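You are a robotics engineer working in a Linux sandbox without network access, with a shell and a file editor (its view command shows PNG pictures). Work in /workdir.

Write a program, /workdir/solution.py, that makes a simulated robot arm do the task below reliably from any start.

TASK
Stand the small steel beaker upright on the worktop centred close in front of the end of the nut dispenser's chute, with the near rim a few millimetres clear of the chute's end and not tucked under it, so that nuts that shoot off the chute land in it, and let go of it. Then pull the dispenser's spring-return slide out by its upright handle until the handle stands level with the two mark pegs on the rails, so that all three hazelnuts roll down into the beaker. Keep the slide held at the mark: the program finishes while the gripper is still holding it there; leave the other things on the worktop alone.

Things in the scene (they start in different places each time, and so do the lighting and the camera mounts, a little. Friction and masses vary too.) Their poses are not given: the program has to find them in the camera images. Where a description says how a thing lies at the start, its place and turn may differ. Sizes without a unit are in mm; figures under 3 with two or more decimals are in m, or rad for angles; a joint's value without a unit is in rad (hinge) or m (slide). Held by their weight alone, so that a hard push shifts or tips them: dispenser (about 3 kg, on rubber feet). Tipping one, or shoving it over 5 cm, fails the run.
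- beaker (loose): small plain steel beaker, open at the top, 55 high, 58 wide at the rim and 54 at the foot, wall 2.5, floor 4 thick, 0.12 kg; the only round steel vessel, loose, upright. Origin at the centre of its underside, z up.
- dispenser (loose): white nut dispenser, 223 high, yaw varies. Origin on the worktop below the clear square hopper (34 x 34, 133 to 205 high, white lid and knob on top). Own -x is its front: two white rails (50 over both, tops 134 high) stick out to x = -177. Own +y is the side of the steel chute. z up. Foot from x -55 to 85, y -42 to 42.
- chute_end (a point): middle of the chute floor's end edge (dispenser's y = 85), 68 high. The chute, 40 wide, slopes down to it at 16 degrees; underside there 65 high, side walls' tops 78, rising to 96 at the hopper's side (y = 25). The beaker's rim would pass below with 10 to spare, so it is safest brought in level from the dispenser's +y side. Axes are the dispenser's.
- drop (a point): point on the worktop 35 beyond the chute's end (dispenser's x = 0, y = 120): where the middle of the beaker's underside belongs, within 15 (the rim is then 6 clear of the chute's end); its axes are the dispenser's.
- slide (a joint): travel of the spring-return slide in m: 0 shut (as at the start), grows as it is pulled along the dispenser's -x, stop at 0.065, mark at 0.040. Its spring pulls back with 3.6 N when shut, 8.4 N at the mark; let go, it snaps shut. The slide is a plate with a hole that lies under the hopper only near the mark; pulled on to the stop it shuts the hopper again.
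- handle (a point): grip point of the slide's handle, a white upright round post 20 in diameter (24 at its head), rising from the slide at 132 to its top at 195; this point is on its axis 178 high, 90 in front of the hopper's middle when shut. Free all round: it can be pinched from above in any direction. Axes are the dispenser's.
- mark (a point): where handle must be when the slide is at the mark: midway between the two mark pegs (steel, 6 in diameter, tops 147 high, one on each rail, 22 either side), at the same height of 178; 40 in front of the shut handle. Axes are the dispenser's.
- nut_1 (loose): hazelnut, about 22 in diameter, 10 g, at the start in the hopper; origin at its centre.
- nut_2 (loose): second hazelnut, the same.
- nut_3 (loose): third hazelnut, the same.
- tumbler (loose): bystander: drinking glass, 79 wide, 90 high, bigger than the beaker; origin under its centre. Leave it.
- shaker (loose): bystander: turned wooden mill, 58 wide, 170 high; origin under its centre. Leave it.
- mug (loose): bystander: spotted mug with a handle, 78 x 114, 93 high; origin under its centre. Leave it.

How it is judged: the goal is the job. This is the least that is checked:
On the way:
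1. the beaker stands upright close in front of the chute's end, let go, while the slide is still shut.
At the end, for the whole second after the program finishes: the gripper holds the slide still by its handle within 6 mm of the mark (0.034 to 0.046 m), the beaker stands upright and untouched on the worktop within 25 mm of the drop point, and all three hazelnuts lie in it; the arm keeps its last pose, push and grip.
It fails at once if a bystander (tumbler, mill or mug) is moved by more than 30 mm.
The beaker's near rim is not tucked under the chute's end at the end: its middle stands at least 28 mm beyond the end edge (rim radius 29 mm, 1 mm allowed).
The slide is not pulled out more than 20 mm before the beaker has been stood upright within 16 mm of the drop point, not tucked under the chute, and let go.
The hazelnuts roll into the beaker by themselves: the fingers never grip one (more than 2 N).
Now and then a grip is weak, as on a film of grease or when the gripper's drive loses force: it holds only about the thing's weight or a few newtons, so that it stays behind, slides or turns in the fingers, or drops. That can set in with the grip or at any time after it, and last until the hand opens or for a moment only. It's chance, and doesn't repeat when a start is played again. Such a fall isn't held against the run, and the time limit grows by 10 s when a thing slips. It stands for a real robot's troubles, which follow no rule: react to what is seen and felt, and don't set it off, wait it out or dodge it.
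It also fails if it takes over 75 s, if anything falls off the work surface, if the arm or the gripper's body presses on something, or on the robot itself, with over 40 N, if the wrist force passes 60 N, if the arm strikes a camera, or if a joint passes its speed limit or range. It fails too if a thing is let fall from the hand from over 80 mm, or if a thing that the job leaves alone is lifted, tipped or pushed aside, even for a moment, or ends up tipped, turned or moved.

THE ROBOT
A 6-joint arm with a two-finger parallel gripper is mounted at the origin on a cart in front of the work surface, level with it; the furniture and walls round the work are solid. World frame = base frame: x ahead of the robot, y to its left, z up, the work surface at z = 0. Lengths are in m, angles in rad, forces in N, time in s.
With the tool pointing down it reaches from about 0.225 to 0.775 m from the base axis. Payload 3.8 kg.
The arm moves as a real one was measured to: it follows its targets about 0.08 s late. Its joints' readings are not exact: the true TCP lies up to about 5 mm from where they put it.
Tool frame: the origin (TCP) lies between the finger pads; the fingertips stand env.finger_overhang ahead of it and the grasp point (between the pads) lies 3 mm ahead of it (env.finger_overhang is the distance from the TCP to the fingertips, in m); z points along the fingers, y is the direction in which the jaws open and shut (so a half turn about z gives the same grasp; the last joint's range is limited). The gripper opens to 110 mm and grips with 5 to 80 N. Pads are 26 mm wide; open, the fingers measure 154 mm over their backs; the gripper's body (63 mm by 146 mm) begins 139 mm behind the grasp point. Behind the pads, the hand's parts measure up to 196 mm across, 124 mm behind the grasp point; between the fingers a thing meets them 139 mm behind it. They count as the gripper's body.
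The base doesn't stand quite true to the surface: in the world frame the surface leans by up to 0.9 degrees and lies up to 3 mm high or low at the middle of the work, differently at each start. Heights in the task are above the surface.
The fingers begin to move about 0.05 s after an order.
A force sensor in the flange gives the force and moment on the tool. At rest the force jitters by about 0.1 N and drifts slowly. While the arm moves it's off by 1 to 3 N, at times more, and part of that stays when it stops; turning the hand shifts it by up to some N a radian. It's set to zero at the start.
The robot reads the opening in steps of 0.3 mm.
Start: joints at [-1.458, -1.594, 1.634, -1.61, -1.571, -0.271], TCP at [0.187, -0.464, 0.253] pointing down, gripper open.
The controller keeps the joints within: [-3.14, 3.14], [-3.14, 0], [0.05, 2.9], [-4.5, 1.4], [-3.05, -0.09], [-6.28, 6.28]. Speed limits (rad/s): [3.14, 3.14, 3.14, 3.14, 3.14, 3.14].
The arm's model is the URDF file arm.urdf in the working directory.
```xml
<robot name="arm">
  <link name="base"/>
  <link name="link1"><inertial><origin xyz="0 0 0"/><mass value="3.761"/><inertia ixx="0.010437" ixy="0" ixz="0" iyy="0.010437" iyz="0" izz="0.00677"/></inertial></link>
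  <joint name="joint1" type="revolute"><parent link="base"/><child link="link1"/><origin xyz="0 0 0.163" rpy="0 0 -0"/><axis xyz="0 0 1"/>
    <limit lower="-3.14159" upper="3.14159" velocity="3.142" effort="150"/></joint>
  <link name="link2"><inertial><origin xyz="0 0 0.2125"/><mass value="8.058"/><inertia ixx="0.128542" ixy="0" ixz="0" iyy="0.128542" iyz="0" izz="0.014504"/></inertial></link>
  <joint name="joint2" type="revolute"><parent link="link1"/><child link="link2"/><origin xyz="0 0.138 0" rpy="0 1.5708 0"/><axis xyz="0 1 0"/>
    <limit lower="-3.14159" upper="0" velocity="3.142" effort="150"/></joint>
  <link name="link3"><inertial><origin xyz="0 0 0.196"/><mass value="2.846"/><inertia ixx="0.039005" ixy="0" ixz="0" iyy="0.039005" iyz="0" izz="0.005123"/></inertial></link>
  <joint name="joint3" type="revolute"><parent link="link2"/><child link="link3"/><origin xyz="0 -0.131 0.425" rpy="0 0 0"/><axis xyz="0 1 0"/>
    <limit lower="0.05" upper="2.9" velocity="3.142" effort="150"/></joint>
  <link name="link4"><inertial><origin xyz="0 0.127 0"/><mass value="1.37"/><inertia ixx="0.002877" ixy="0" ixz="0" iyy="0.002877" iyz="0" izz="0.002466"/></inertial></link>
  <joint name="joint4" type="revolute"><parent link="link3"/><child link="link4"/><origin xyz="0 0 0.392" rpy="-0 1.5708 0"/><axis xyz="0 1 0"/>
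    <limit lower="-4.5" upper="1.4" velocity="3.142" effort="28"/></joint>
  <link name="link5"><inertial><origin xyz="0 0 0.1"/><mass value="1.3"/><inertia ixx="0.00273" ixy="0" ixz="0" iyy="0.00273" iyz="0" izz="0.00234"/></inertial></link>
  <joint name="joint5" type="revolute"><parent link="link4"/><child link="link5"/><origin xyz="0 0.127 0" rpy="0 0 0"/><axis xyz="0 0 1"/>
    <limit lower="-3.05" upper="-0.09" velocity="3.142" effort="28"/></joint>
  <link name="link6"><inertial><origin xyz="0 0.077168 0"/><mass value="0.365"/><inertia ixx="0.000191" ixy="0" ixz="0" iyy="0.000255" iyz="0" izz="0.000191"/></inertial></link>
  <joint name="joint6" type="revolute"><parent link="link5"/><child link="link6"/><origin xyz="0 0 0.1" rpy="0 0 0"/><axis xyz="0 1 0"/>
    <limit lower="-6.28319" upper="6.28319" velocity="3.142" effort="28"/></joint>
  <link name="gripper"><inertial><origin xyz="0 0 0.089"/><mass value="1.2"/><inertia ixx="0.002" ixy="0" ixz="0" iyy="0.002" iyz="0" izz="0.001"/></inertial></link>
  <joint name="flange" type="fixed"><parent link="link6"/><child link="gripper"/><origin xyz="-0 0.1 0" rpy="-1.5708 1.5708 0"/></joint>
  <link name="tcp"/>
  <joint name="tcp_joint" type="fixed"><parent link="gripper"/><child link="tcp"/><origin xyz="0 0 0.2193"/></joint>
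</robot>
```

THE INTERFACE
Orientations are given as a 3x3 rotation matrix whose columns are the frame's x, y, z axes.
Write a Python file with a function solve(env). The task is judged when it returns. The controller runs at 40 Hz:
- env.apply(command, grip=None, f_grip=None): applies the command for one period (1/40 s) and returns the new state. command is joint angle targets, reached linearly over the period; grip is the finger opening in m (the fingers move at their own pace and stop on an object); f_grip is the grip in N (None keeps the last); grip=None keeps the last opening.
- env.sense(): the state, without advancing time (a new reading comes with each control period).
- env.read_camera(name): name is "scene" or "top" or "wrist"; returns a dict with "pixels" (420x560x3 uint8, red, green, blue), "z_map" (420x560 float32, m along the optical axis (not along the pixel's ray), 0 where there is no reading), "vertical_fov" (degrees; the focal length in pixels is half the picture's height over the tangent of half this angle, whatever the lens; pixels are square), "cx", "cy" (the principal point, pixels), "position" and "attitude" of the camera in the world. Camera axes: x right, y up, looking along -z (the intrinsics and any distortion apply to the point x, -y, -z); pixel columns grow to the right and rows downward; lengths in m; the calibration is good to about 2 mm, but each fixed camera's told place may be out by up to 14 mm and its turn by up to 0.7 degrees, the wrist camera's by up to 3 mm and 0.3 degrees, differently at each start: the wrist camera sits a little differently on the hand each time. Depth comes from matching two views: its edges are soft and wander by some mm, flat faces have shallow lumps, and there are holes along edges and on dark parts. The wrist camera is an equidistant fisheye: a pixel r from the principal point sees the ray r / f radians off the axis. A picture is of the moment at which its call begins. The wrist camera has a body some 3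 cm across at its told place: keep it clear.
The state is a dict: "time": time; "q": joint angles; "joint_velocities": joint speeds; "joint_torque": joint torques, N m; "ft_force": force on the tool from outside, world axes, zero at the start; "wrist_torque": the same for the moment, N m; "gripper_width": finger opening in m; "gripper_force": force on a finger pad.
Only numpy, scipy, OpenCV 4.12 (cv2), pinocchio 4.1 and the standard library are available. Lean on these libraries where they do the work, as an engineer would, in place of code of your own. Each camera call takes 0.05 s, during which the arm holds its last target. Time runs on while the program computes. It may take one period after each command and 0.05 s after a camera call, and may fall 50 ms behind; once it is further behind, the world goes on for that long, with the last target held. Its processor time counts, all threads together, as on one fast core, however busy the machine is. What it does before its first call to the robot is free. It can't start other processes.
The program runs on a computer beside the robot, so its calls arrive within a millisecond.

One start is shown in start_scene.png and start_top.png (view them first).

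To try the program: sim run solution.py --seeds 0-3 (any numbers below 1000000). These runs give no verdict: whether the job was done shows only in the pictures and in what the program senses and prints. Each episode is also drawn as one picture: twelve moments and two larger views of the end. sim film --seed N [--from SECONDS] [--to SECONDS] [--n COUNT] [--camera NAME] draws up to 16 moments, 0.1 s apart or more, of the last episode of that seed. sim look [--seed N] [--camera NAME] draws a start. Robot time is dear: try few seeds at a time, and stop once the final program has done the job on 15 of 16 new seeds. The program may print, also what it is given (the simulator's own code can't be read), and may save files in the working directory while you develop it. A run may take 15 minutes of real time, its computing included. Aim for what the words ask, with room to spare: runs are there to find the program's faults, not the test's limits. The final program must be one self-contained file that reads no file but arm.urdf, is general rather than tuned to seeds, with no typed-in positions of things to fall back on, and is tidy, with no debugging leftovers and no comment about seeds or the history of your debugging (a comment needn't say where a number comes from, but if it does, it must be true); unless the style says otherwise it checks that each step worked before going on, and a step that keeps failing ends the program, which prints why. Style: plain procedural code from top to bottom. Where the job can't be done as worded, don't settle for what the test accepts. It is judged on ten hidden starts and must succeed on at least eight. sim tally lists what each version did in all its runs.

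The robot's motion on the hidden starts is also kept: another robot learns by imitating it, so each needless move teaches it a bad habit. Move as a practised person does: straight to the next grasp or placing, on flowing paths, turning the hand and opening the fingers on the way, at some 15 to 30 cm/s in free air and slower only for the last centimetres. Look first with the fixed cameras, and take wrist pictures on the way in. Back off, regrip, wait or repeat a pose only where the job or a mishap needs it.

View /workdir/start_scene.png

View /workdir/start_top.png

```bash
cd /workdir; ls -la; sim --help; sim run --help; sim look --help; sim film --help; nproc; python3 -c "import matplotlib; print('mpl')"; which python python3
```

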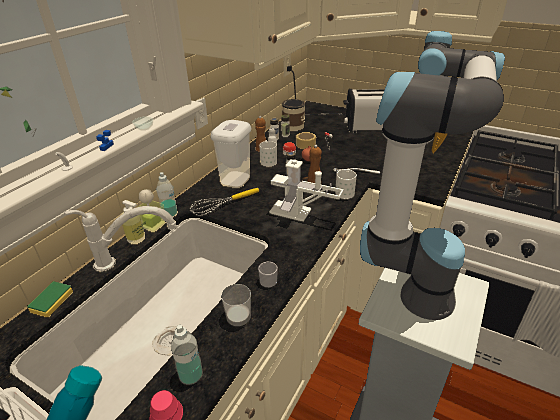

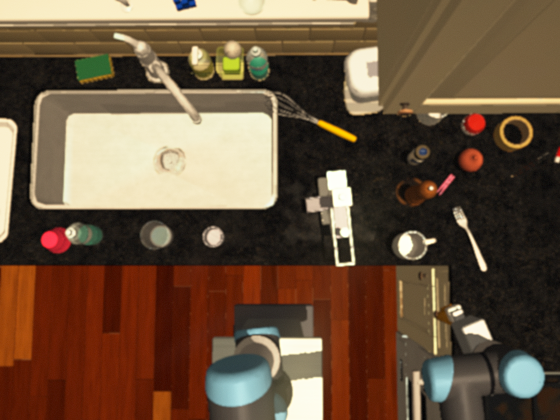

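```text
total 712
drwxr-xr-x  3 agent agent   4096 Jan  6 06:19 .
drwxr-xr-x 23 root  root    4096 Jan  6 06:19 ..
-rw-r--r--  1 agent agent   2853 Jan  1  1970 arm.urdf
drwxr-xr-x  2 agent agent   4096 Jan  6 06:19 pics
-rw-r--r--  1 agent agent 380548 Jan  1  1970 start_scene.png
-rw-r--r--  1 agent agent 329117 Jan  1  1970 start_top.png
usage: sim [-h] {run,look,film,tally} ...

positional arguments:
  {run,look,film,tally}

options:
  -h, --help            show this help message and exit
usage: sim run [-h] [--seeds SEEDS] [--film] program

positional arguments:
  program

options:
  -h, --help     show this help message and exit
  --seeds SEEDS
  --film
usage: sim look [-h] [--seed SEED] [--camera CAMERA]

options:
  -h, --help       show this help message and exit
  --seed SEED
  --camera CAMERA
usage: sim film [-h] [--seed SEED] [--from START] [--to STOP] [--n N]
                [--camera CAMERA]

options:
  -h, --help       show this help message and exit
  --seed SEED
  --from START
  --to STOP
  --n N
  --camera CAMERA
4
/bin/python
/bin/python3
Traceback (most recent call last):
  File "<string>", line 1, in <module>
    import matplotlib; print('mpl')
    ^^^^^^^^^^^^^^^^^
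ModuleNotFoundError: No module named 'matplotlib'
```

```bash
cd /workdir; mkdir -p data; cat > dump.py <<'E'
import numpy as np, pickle, os, time
def solve(env):
    d={n:env.read_camera(n) for n in ("scene","top","wrist")}
    d['top2']=env.read_camera('top'); d['scene2']=env.read_camera('scene')
    d['state']=env.sense(); d['ov']=env.finger_overhang
    k=len(os.listdir('data'))
    pickle.dump(d,open(f'data/s{k}.pkl','wb'))
    print(k,d['state'],env.finger_overhang,[a for a in dir(env) if not a.startswith('_')])
    for n in ("scene","top","wrist"):
        print(n,{a:b for a,b in d[n].items() if a not in('pixels','z_map')})
E
time sim run dump.py --seeds 0-1; ls data pics
```

```text
seed 0: ran (1.55 s)
  peaks (forces smoothed over 0.04 s; joint_speed as a share of its limit): {'wrist_N': 0.02, 'joint_speed': 0.0}
  printed:
    1 {'time': 0.25, 'q': array([-1.4583  , -1.594296,  1.6338  , -1.610304, -1.5708  , -0.271296]), 'joint_velocities': array([-7.73816435e-04,  9.64451506e-04,  1.16369978e-04,  7.57406428e-05,
            4.24987407e-04,  2.32305924e-05]), 'joint_torque': array([ -0.10946043, -23.16426476, -24.56612894,  -2.85920202,
            -0.03072462,   0.02512512]), 'ft_force': array([-0.1592034 , -0.26742843,  0.01275521]), 'wrist_torque': array([ 0.00030003, -0.00026927,  0.00050274]), 'gripper_force': 0.0, 'gripper_width': 0.11046600000000001} 0.022 ['PlanningError', 'apply', 'finger_overhang', 'read_camera', 'sense']
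    scene {'vertical_fov': 53.901946870056705, 'cx': 278.4370245615014, 'cy': 206.5816109399549, 'position': array([-0.03654681,  0.91517216,  0.90882245]), 'attitude': array([[-0.89223702,  0.24432196, -0.37976292],
           [-0.45096928, -0.52537816,  0.72152928],
           [-0.0232337 ,  0.81503654,  0.57894355]])}
    top {'vertical_fov': 44.73324664975716, 'cx': 277.80404660120286, 'cy': 204.24556736341054, 'position': array([ 0.38916477, -0.03908668,  1.50415886]), 'attitude': array([[-0.0030227 ,  0.99532352, -0.09655029],
           [-0.99996916, -0.00370835, -0.0069228 ],
           [-0.00724846,  0.09652638,  0.99530403]])}
    wrist {'vertical_fov': 65.70646984690485, 'cx': 281.1814901458582, 'cy': 212.48287364626574, 'position': array([ 0.20089055, -0.54906944,  0.45214331]), 'attitude': array([[-9.27338442e-01,  3.62394970e-01,  9.33450556e-02],
           [-3.74223443e-01, -8.97706954e-01, -2.32549004e-01],
           [-4.78083863e-04, -2.50583539e-01,  9.68094862e-01]])}
seed 1: ran (1.55 s)
  peaks (forces smoothed over 0.04 s; joint_speed as a share of its limit): {'wrist_N': 0.03, 'joint_speed': 0.0}
  printed:
    0 {'time': 0.25, 'q': array([-1.4583  , -1.594296,  1.6338  , -1.610304, -1.5708  , -0.271296]), 'joint_velocities': array([ 0.00046491,  0.00175265, -0.00011213,  0.00048856,  0.00038632,
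            0.00064543]), 'joint_torque': array([ 2.68748025e-01, -2.34921485e+01, -2.45239683e+01, -2.78581784e+00,
            2.71147370e-03,  3.60394412e-02]), 'ft_force': array([-0.07602817,  0.03063549, -0.34515892]), 'wrist_torque': array([ 0.00138307,  0.0018651 , -0.00053714]), 'gripper_force': 0.0, 'gripper_width': 0.11046600000000001} 0.022 ['PlanningError', 'apply', 'finger_overhang', 'read_camera', 'sense']
    scene {'vertical_fov': 53.901946870056705, 'cx': 278.4370245615014, 'cy': 206.5816109399549, 'position': array([-0.0060271 ,  0.94418245,  0.89847737]), 'attitude': array([[-0.87101668,  0.28662758, -0.39896688],
           [-0.49123207, -0.50060914,  0.71279839],
           [ 0.00458121,  0.81684461,  0.57683957]])}
    top {'vertical_fov': 44.73324664975716, 'cx': 277.80404660120286, 'cy': 204.24556736341054, 'position': array([ 0.3971754 , -0.03297501,  1.49187839]), 'attitude': array([[-1.89803082e-02,  9.97915901e-01, -6.16733532e-02],
           [-9.99819716e-01, -1.89113173e-02,  1.70222797e-03],
           [ 5.32356008e-04,  6.16945433e-02,  9.98094935e-01]])}
    wrist {'vertical_fov': 65.70646984690485, 'cx': 281.1814901458582, 'cy': 212.48287364626574, 'position': array([ 0.20089122, -0.54906924,  0.45214299]), 'attitude': array([[-9.27338457e-01,  3.62394893e-01,  9.33452028e-02],
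           [-3.74223406e-01, -8.97707009e-01, -2.32548852e-01],
           [-4.77873738e-04, -2.50583454e-01,  9.68094884e-01]])}
2 run
data:
s0.pkl
s1.pkl

pics:

real	0m9.322s
user	0m0.030s
sys	0m0.009s
```

```bash
cd /workdir; rm data/*; cat > dump.py <<'E'
import numpy as np, pickle, os, time
def solve(env):
    d={n:env.read_camera(n) for n in ("scene","top","wrist")}
    d['top2']=env.read_camera('top'); d['scene2']=env.read_camera('scene')
    d['state']=env.sense(); d['ov']=env.finger_overhang
    k=int(abs(d['top']['position'][0])*1e7)
    pickle.dump(d,open(f'data/k{k}.pkl','wb'))
    print('KEY',k)
E
sim run dump.py --seeds 0-11 > out.txt; python - <<'E'
import re,os
t=open('out.txt').read()
for s,k in re.findall(r'seed (\d+):.*?KEY (\d+)',t,re.S): os.rename(f'data/k{k}.pkl',f'data/s{s}.pkl')
import pickle,cv2,numpy as np
for n in('top','scene'):
    ims=[pickle.load(open(f'data/s{s}.pkl','rb'))[n]['pixels'][:,:,::-1] for s in range(12)]
    cv2.imwrite(f'{n}.png',np.vstack([np.hstack(ims[i:i+3]) for i in range(0,12,3)]))
E
tail -5 out.txt; ls . pics
```

View /workdir/top.png

View /workdir/scene.png

```text
seed 11: ran (1.55 s)
  peaks (forces smoothed over 0.04 s; joint_speed as a share of its limit): {'wrist_N': 0.02, 'joint_speed': 0.0}
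  printed:
    KEY 3472777
12 run
.:
arm.urdf
data
dump.py
out.txt
pics
scene.png
start_scene.png
start_top.png
top.png

pics:
```

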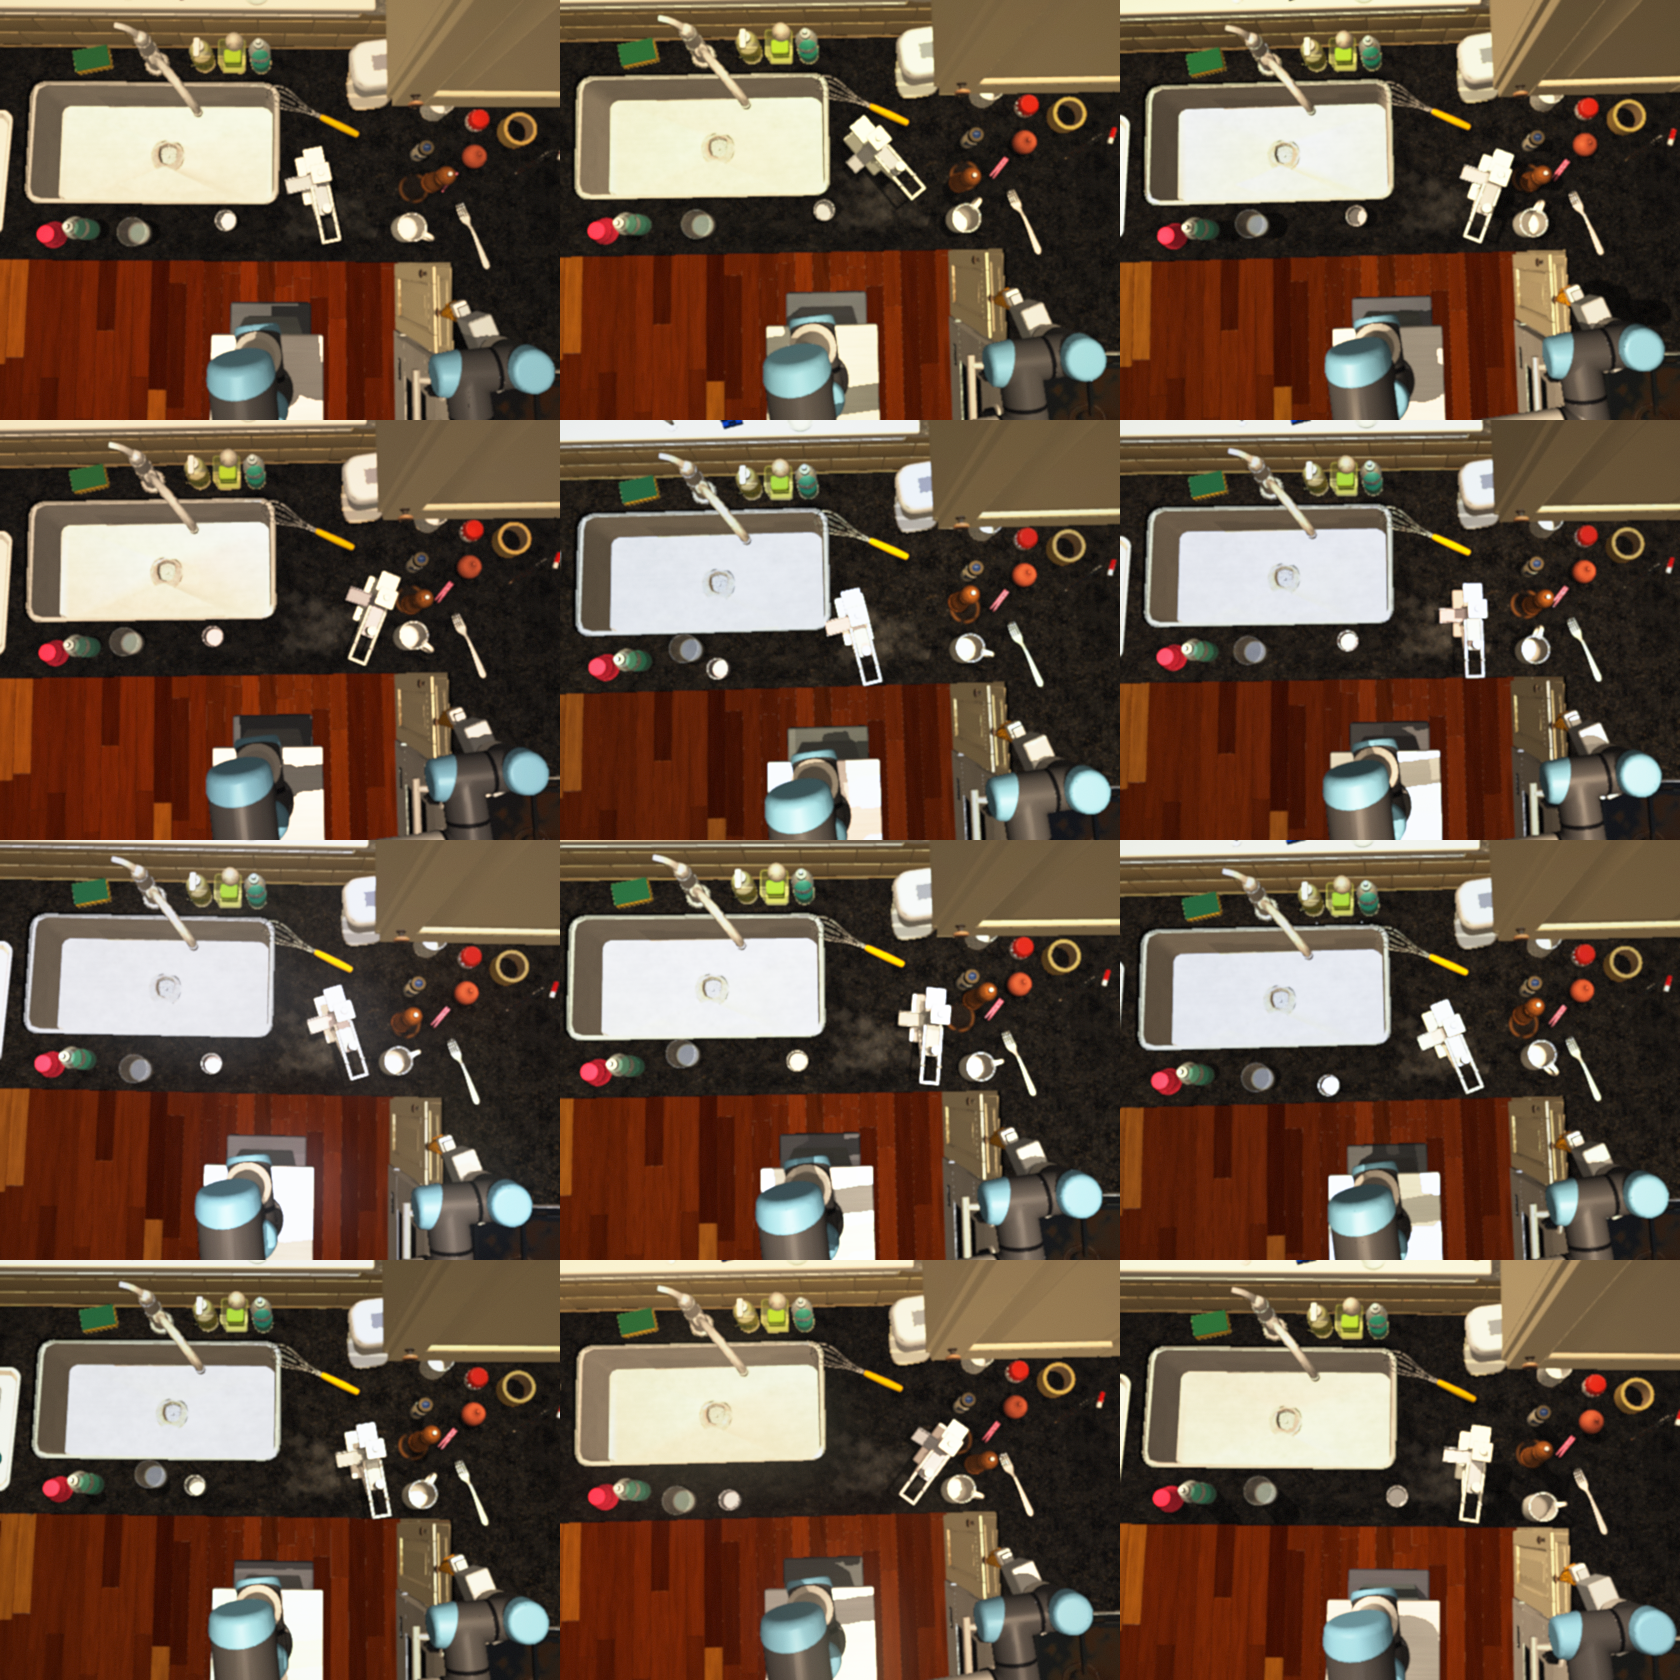

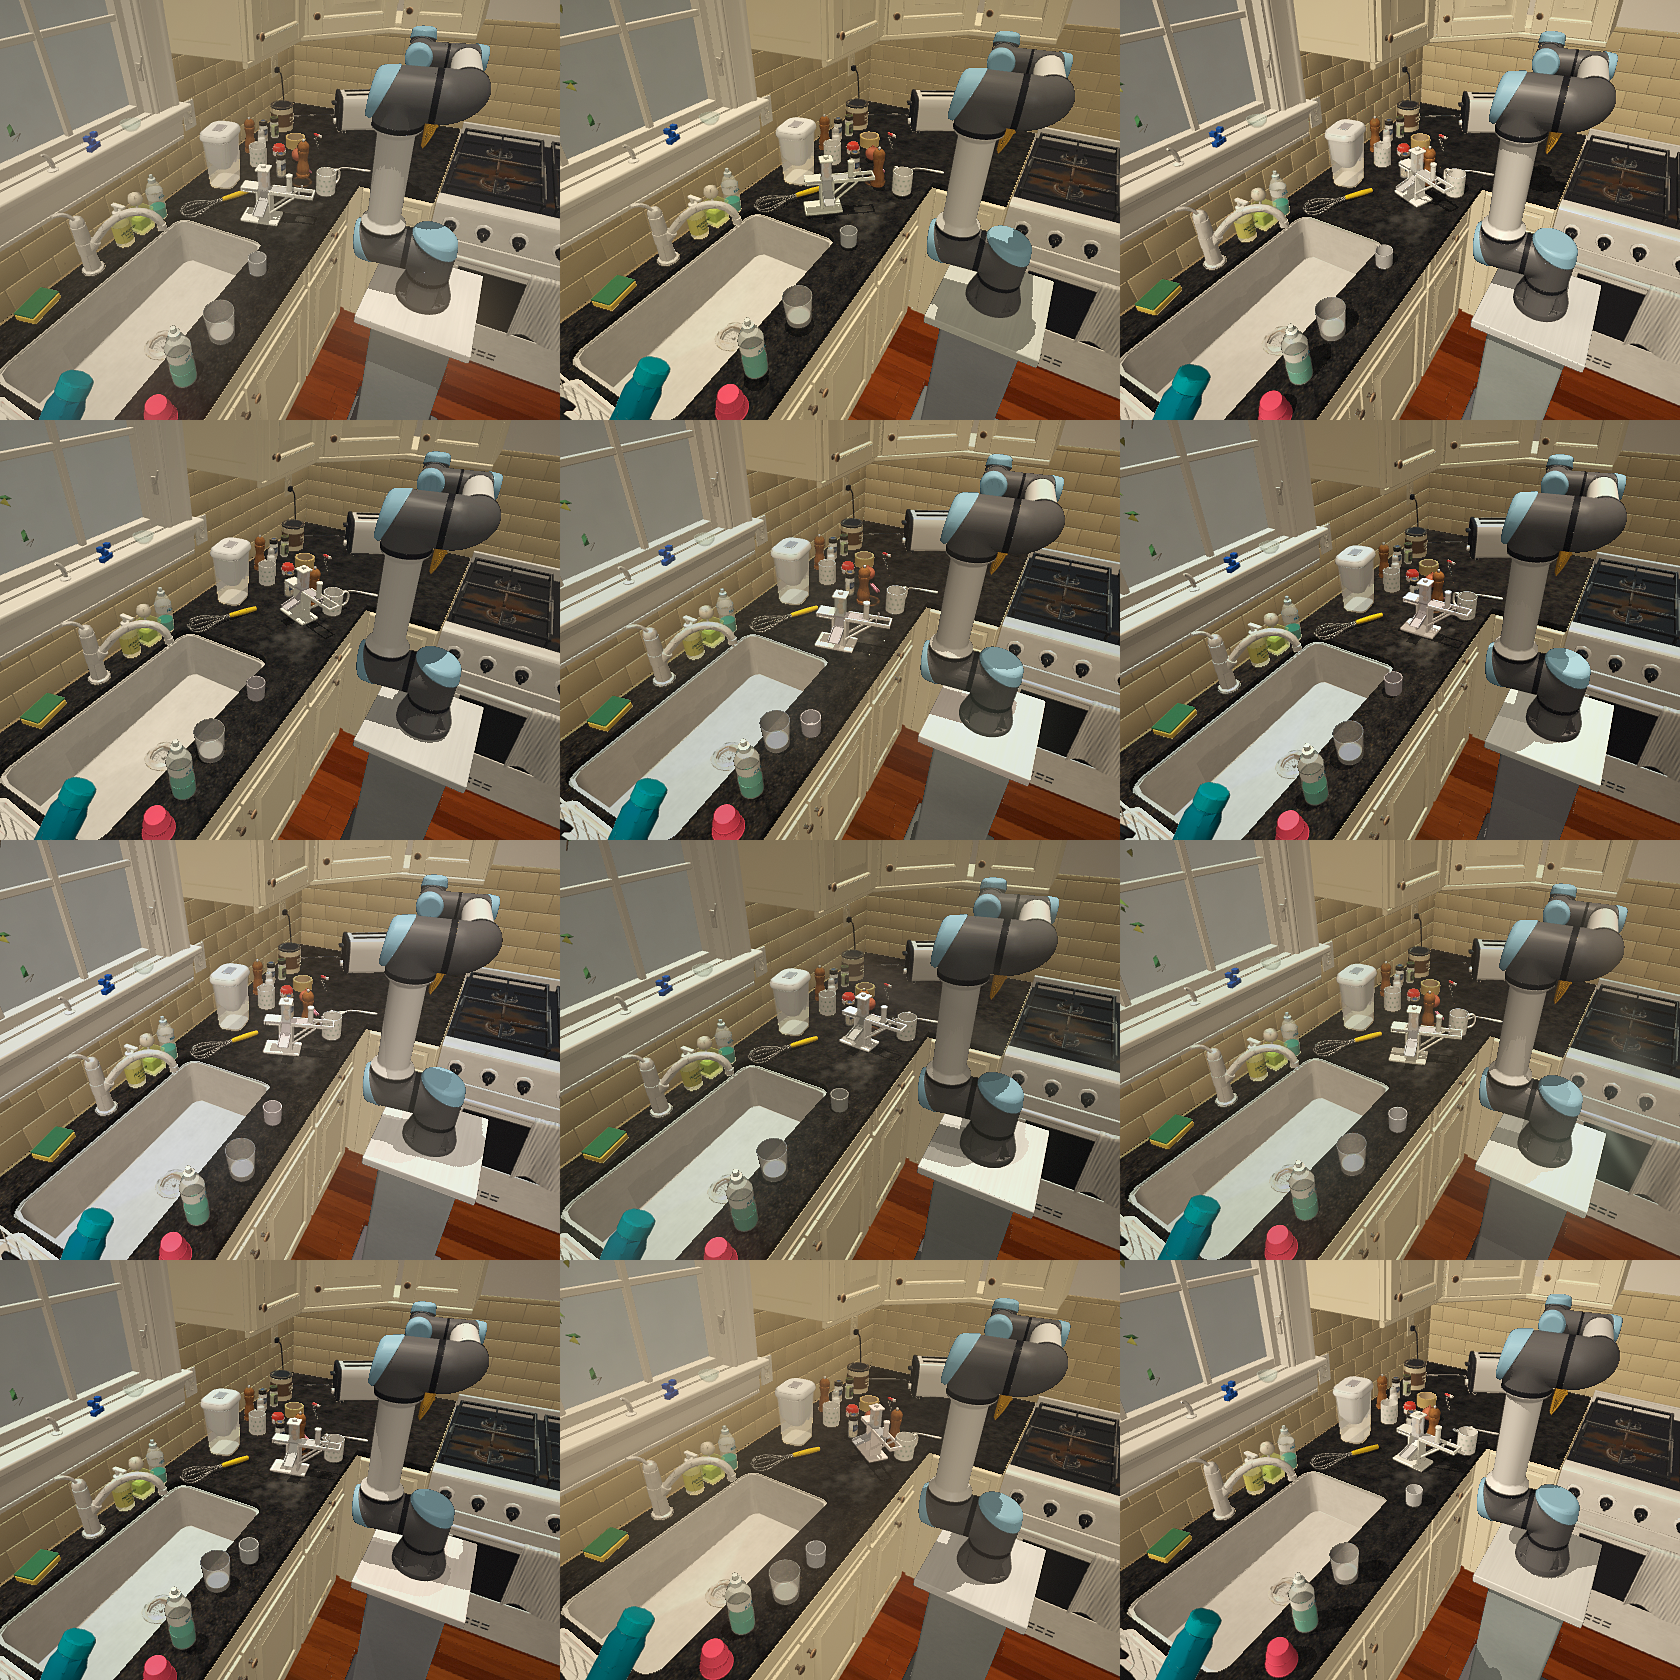

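```bash
cd /workdir; cat > util.py <<'E'
import numpy as np,cv2,pickle
def load(s): return pickle.load(open(f'data/s{s}.pkl','rb'))
def cloud(c,fish=False):
    z=c['z_map'];h,w=z.shape;f=h/2/np.tan(np.radians(c['vertical_fov'])/2)
    u,v=np.meshgrid((np.arange(w)-c['cx'])/f,(np.arange(h)-c['cy'])/f)
    if fish:
        r=np.hypot(u,v);k=np.tan(r)/np.maximum(r,1e-9);u=u*k;v=v*k
    P=np.stack([u*z,-v*z,-z],-1)@c['attitude'].T+c['position']
    P[z<=0]=np.nan
    return P
def col(z,lo=-.02,hi=.23):
    im=cv2.applyColorMap(np.uint8(np.clip((np.nan_to_num(z)-lo)/(hi-lo),0,1)*255),cv2.COLORMAP_TURBO);im[np.isnan(z)]=0;return im
E
python - <<'E'
from util import *
rows=[]
for s in (0,4,9,10):
    d=load(s);P=cloud(d['top'])
    r=(slice(120,280),slice(100,480))
    rows.append(np.hstack([d['top']['pixels'][r][:,:,::-1],col(P[...,2])[r]]))
cv2.imwrite('a.png',cv2.resize(np.vstack(rows),None,fx=2.4,fy=2.4,interpolation=cv2.INTER_NEAREST))
d=load(0)
cv2.imwrite('b.png',cv2.resize(np.vstack([np.hstack([d[n]['pixels'][:,:,::-1],col(cloud(d[n],n=='wrist')[...,2])]) for n in('scene','wrist')]),None,fx=1.6,fy=1.6))
print(np.nanstd((cloud(d['top'])-cloud(d['top2']))[150:250,350:390,2]))
E
```

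View /workdir/a.png

View /workdir/b.png

```text
0.005274225215717061
```

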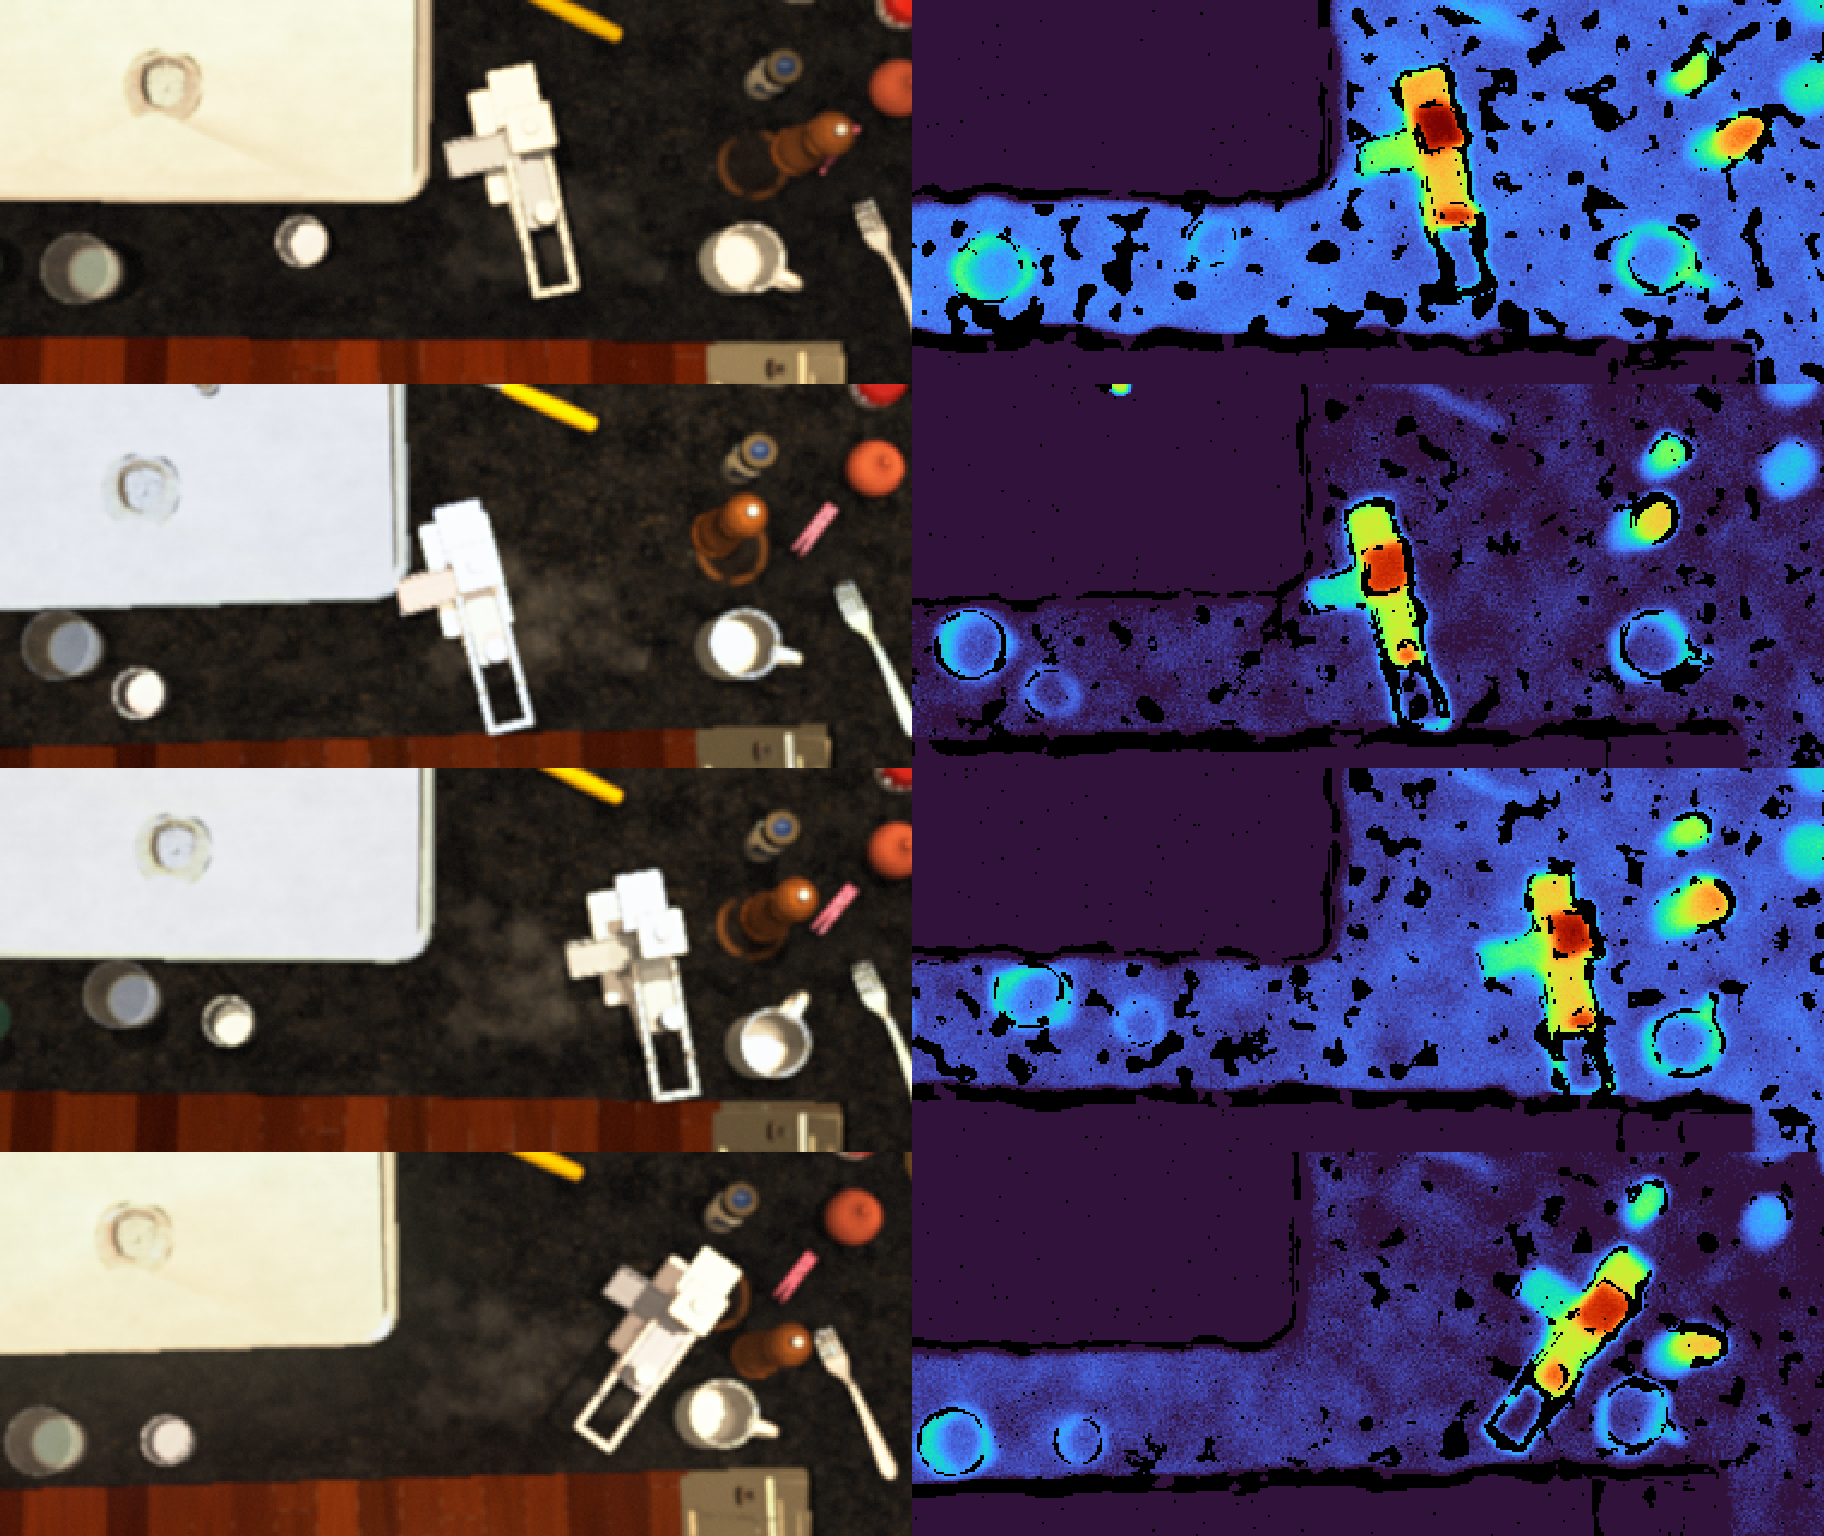

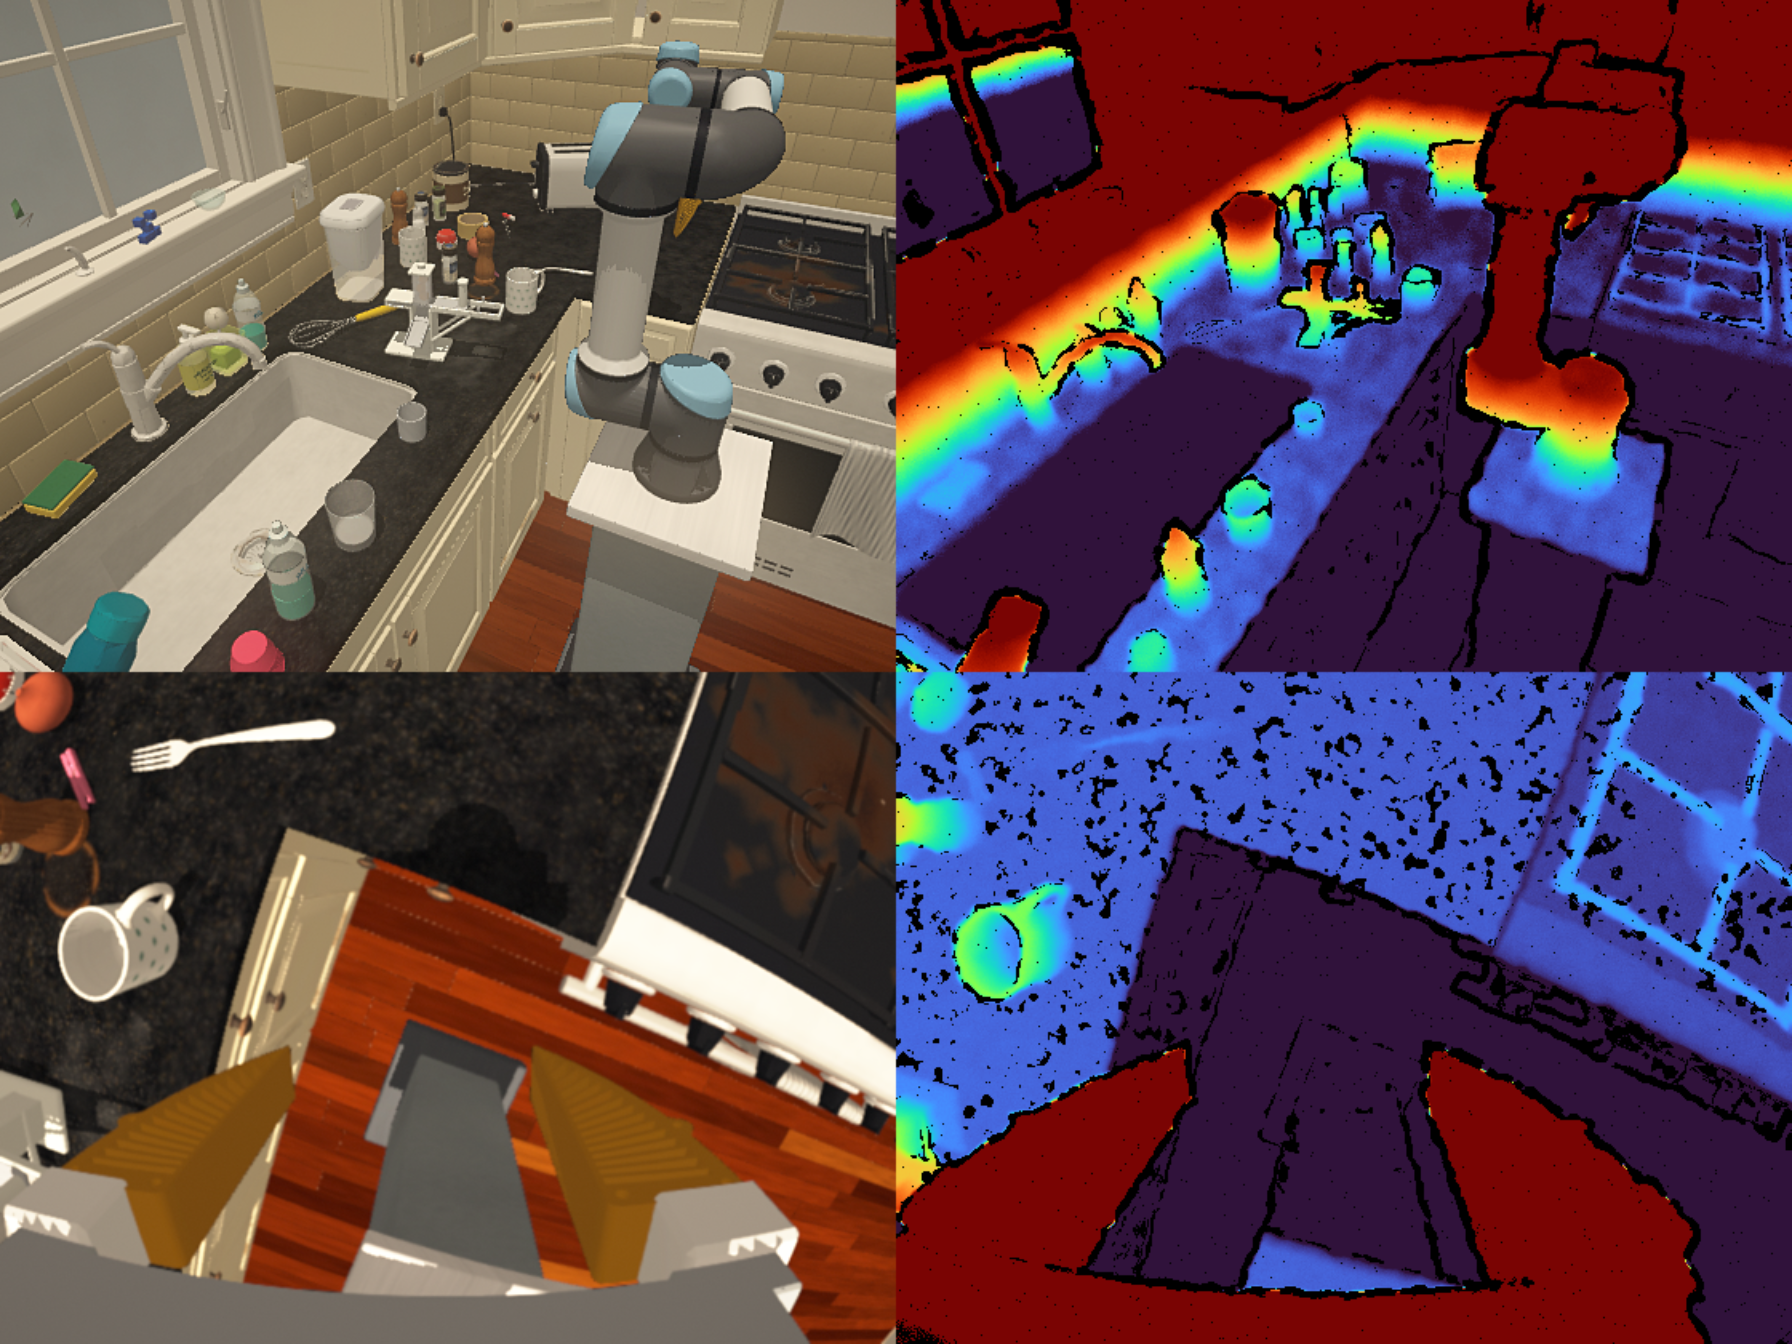

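```bash
cd /workdir; cat > t1.py <<'E'
from util import *
import pinocchio as pin,time
from scipy import ndimage
m=pin.buildModelFromUrdf('arm.urdf');dd=m.createData();d=load(0)
pin.framesForwardKinematics(m,dd,d['state']['q']);T=dd.oMf[m.getFrameId('tcp')]
print(T);print(T.rotation.T@(d['wrist']['position']-T.translation),T.rotation.T@d['wrist']['attitude'])
def plane(P):
    p=P[::4,::4].reshape(-1,3);p=p[np.isfinite(p[:,2])]
    r=np.hypot(p[:,0],p[:,1]);p=p[(r>.25)&(r<.85)&(p[:,0]>.2)&(abs(p[:,2])<.05)]
    A=np.c_[p[:,:2],np.ones(len(p))];c=np.array([0,0,np.median(p[:,2])])
    for tol in(.02,.012,.008,.006):
        k=abs(A@c-p[:,2])<tol;c=np.linalg.lstsq(A[k],p[k,2],rcond=None)[0]
    return c
ims=[]
for s in range(12):
    d=load(s);P=cloud(d['top']);c=plane(P);print(s,c, plane(cloud(d['scene'])))
    H=P[...,2]-P[...,0]*c[0]-P[...,1]*c[1]-c[2]
    k=np.isfinite(H);G=np.full((250,400),-9.)
    i=((.9-P[k][:,0])/.003).astype(int);j=((.6-P[k][:,1])/.003).astype(int);ok=(i>=0)&(i<250)&(j>=0)&(j<400)
    np.maximum.at(G,(i[ok],j[ok]),H[k][ok]);G[G==-9]=np.nan
    ims.append(col(G,-.03,.23))
cv2.imwrite('a.png',cv2.resize(np.vstack([np.hstack(ims[i:i+3]) for i in range(0,12,3)]),None,fx=1.5,fy=1.5,interpolation=0))
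E
python t1.py
```

View /workdir/a.png

```text
  R =
   -0.374436     0.927253 -6.56348e-07
    0.927253     0.374436  4.61302e-06
 4.52319e-06  1.11868e-06           -1
  p = 0.187229 -0.46362 0.253099

[-0.08434756 -0.01932708 -0.19904437] [[ 2.29376479e-04 -9.68096108e-01 -2.50579076e-01]
 [-9.99999860e-01 -1.02540696e-04 -5.19226108e-04]
 [ 4.76966221e-04  2.50579160e-01 -9.68095996e-01]]
0 [-0.00294227  0.010033    0.01749713] [ 0.0039191   0.01774226 -0.00139633]
1 [-0.01058247  0.00809643  0.00083617] [-0.00200712  0.00423002 -0.01110584]
2 [0.01163174 0.01260634 0.00717827] [ 0.00377481  0.02176995 -0.02069537]
3 [ 0.01394211 -0.00393222  0.00217289] [ 0.02366663 -0.00125347 -0.01409142]
4 [-0.01081809 -0.0013004  -0.00924603] [-0.01033241 -0.00357766  0.01331276]
5 [-0.00341285  0.01302239 -0.00941365] [0.0020728  0.00824263 0.00053517]
6 [-0.00334654 -0.00402258  0.01618842] [-0.0054318  0.0048959  0.0161623]
7 [ 0.02113766  0.01212705 -0.0074265 ] [ 0.00761298  0.01589426 -0.01003199]
8 [-0.00483154 -0.00099737  0.01398319] [ 0.00292248 -0.00864635  0.00647058]
9 [-0.00705027 -0.0088906   0.00461768] [ 7.73493227e-06  1.33959259e-03 -6.59795760e-03]
10 [-0.00794857  0.01499863 -0.00518228] [-0.010057    0.01057188  0.00637016]
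11 [-0.00364717 -0.00584284 -0.0036549 ] [ 0.00625205 -0.00832499 -0.00774687]
```

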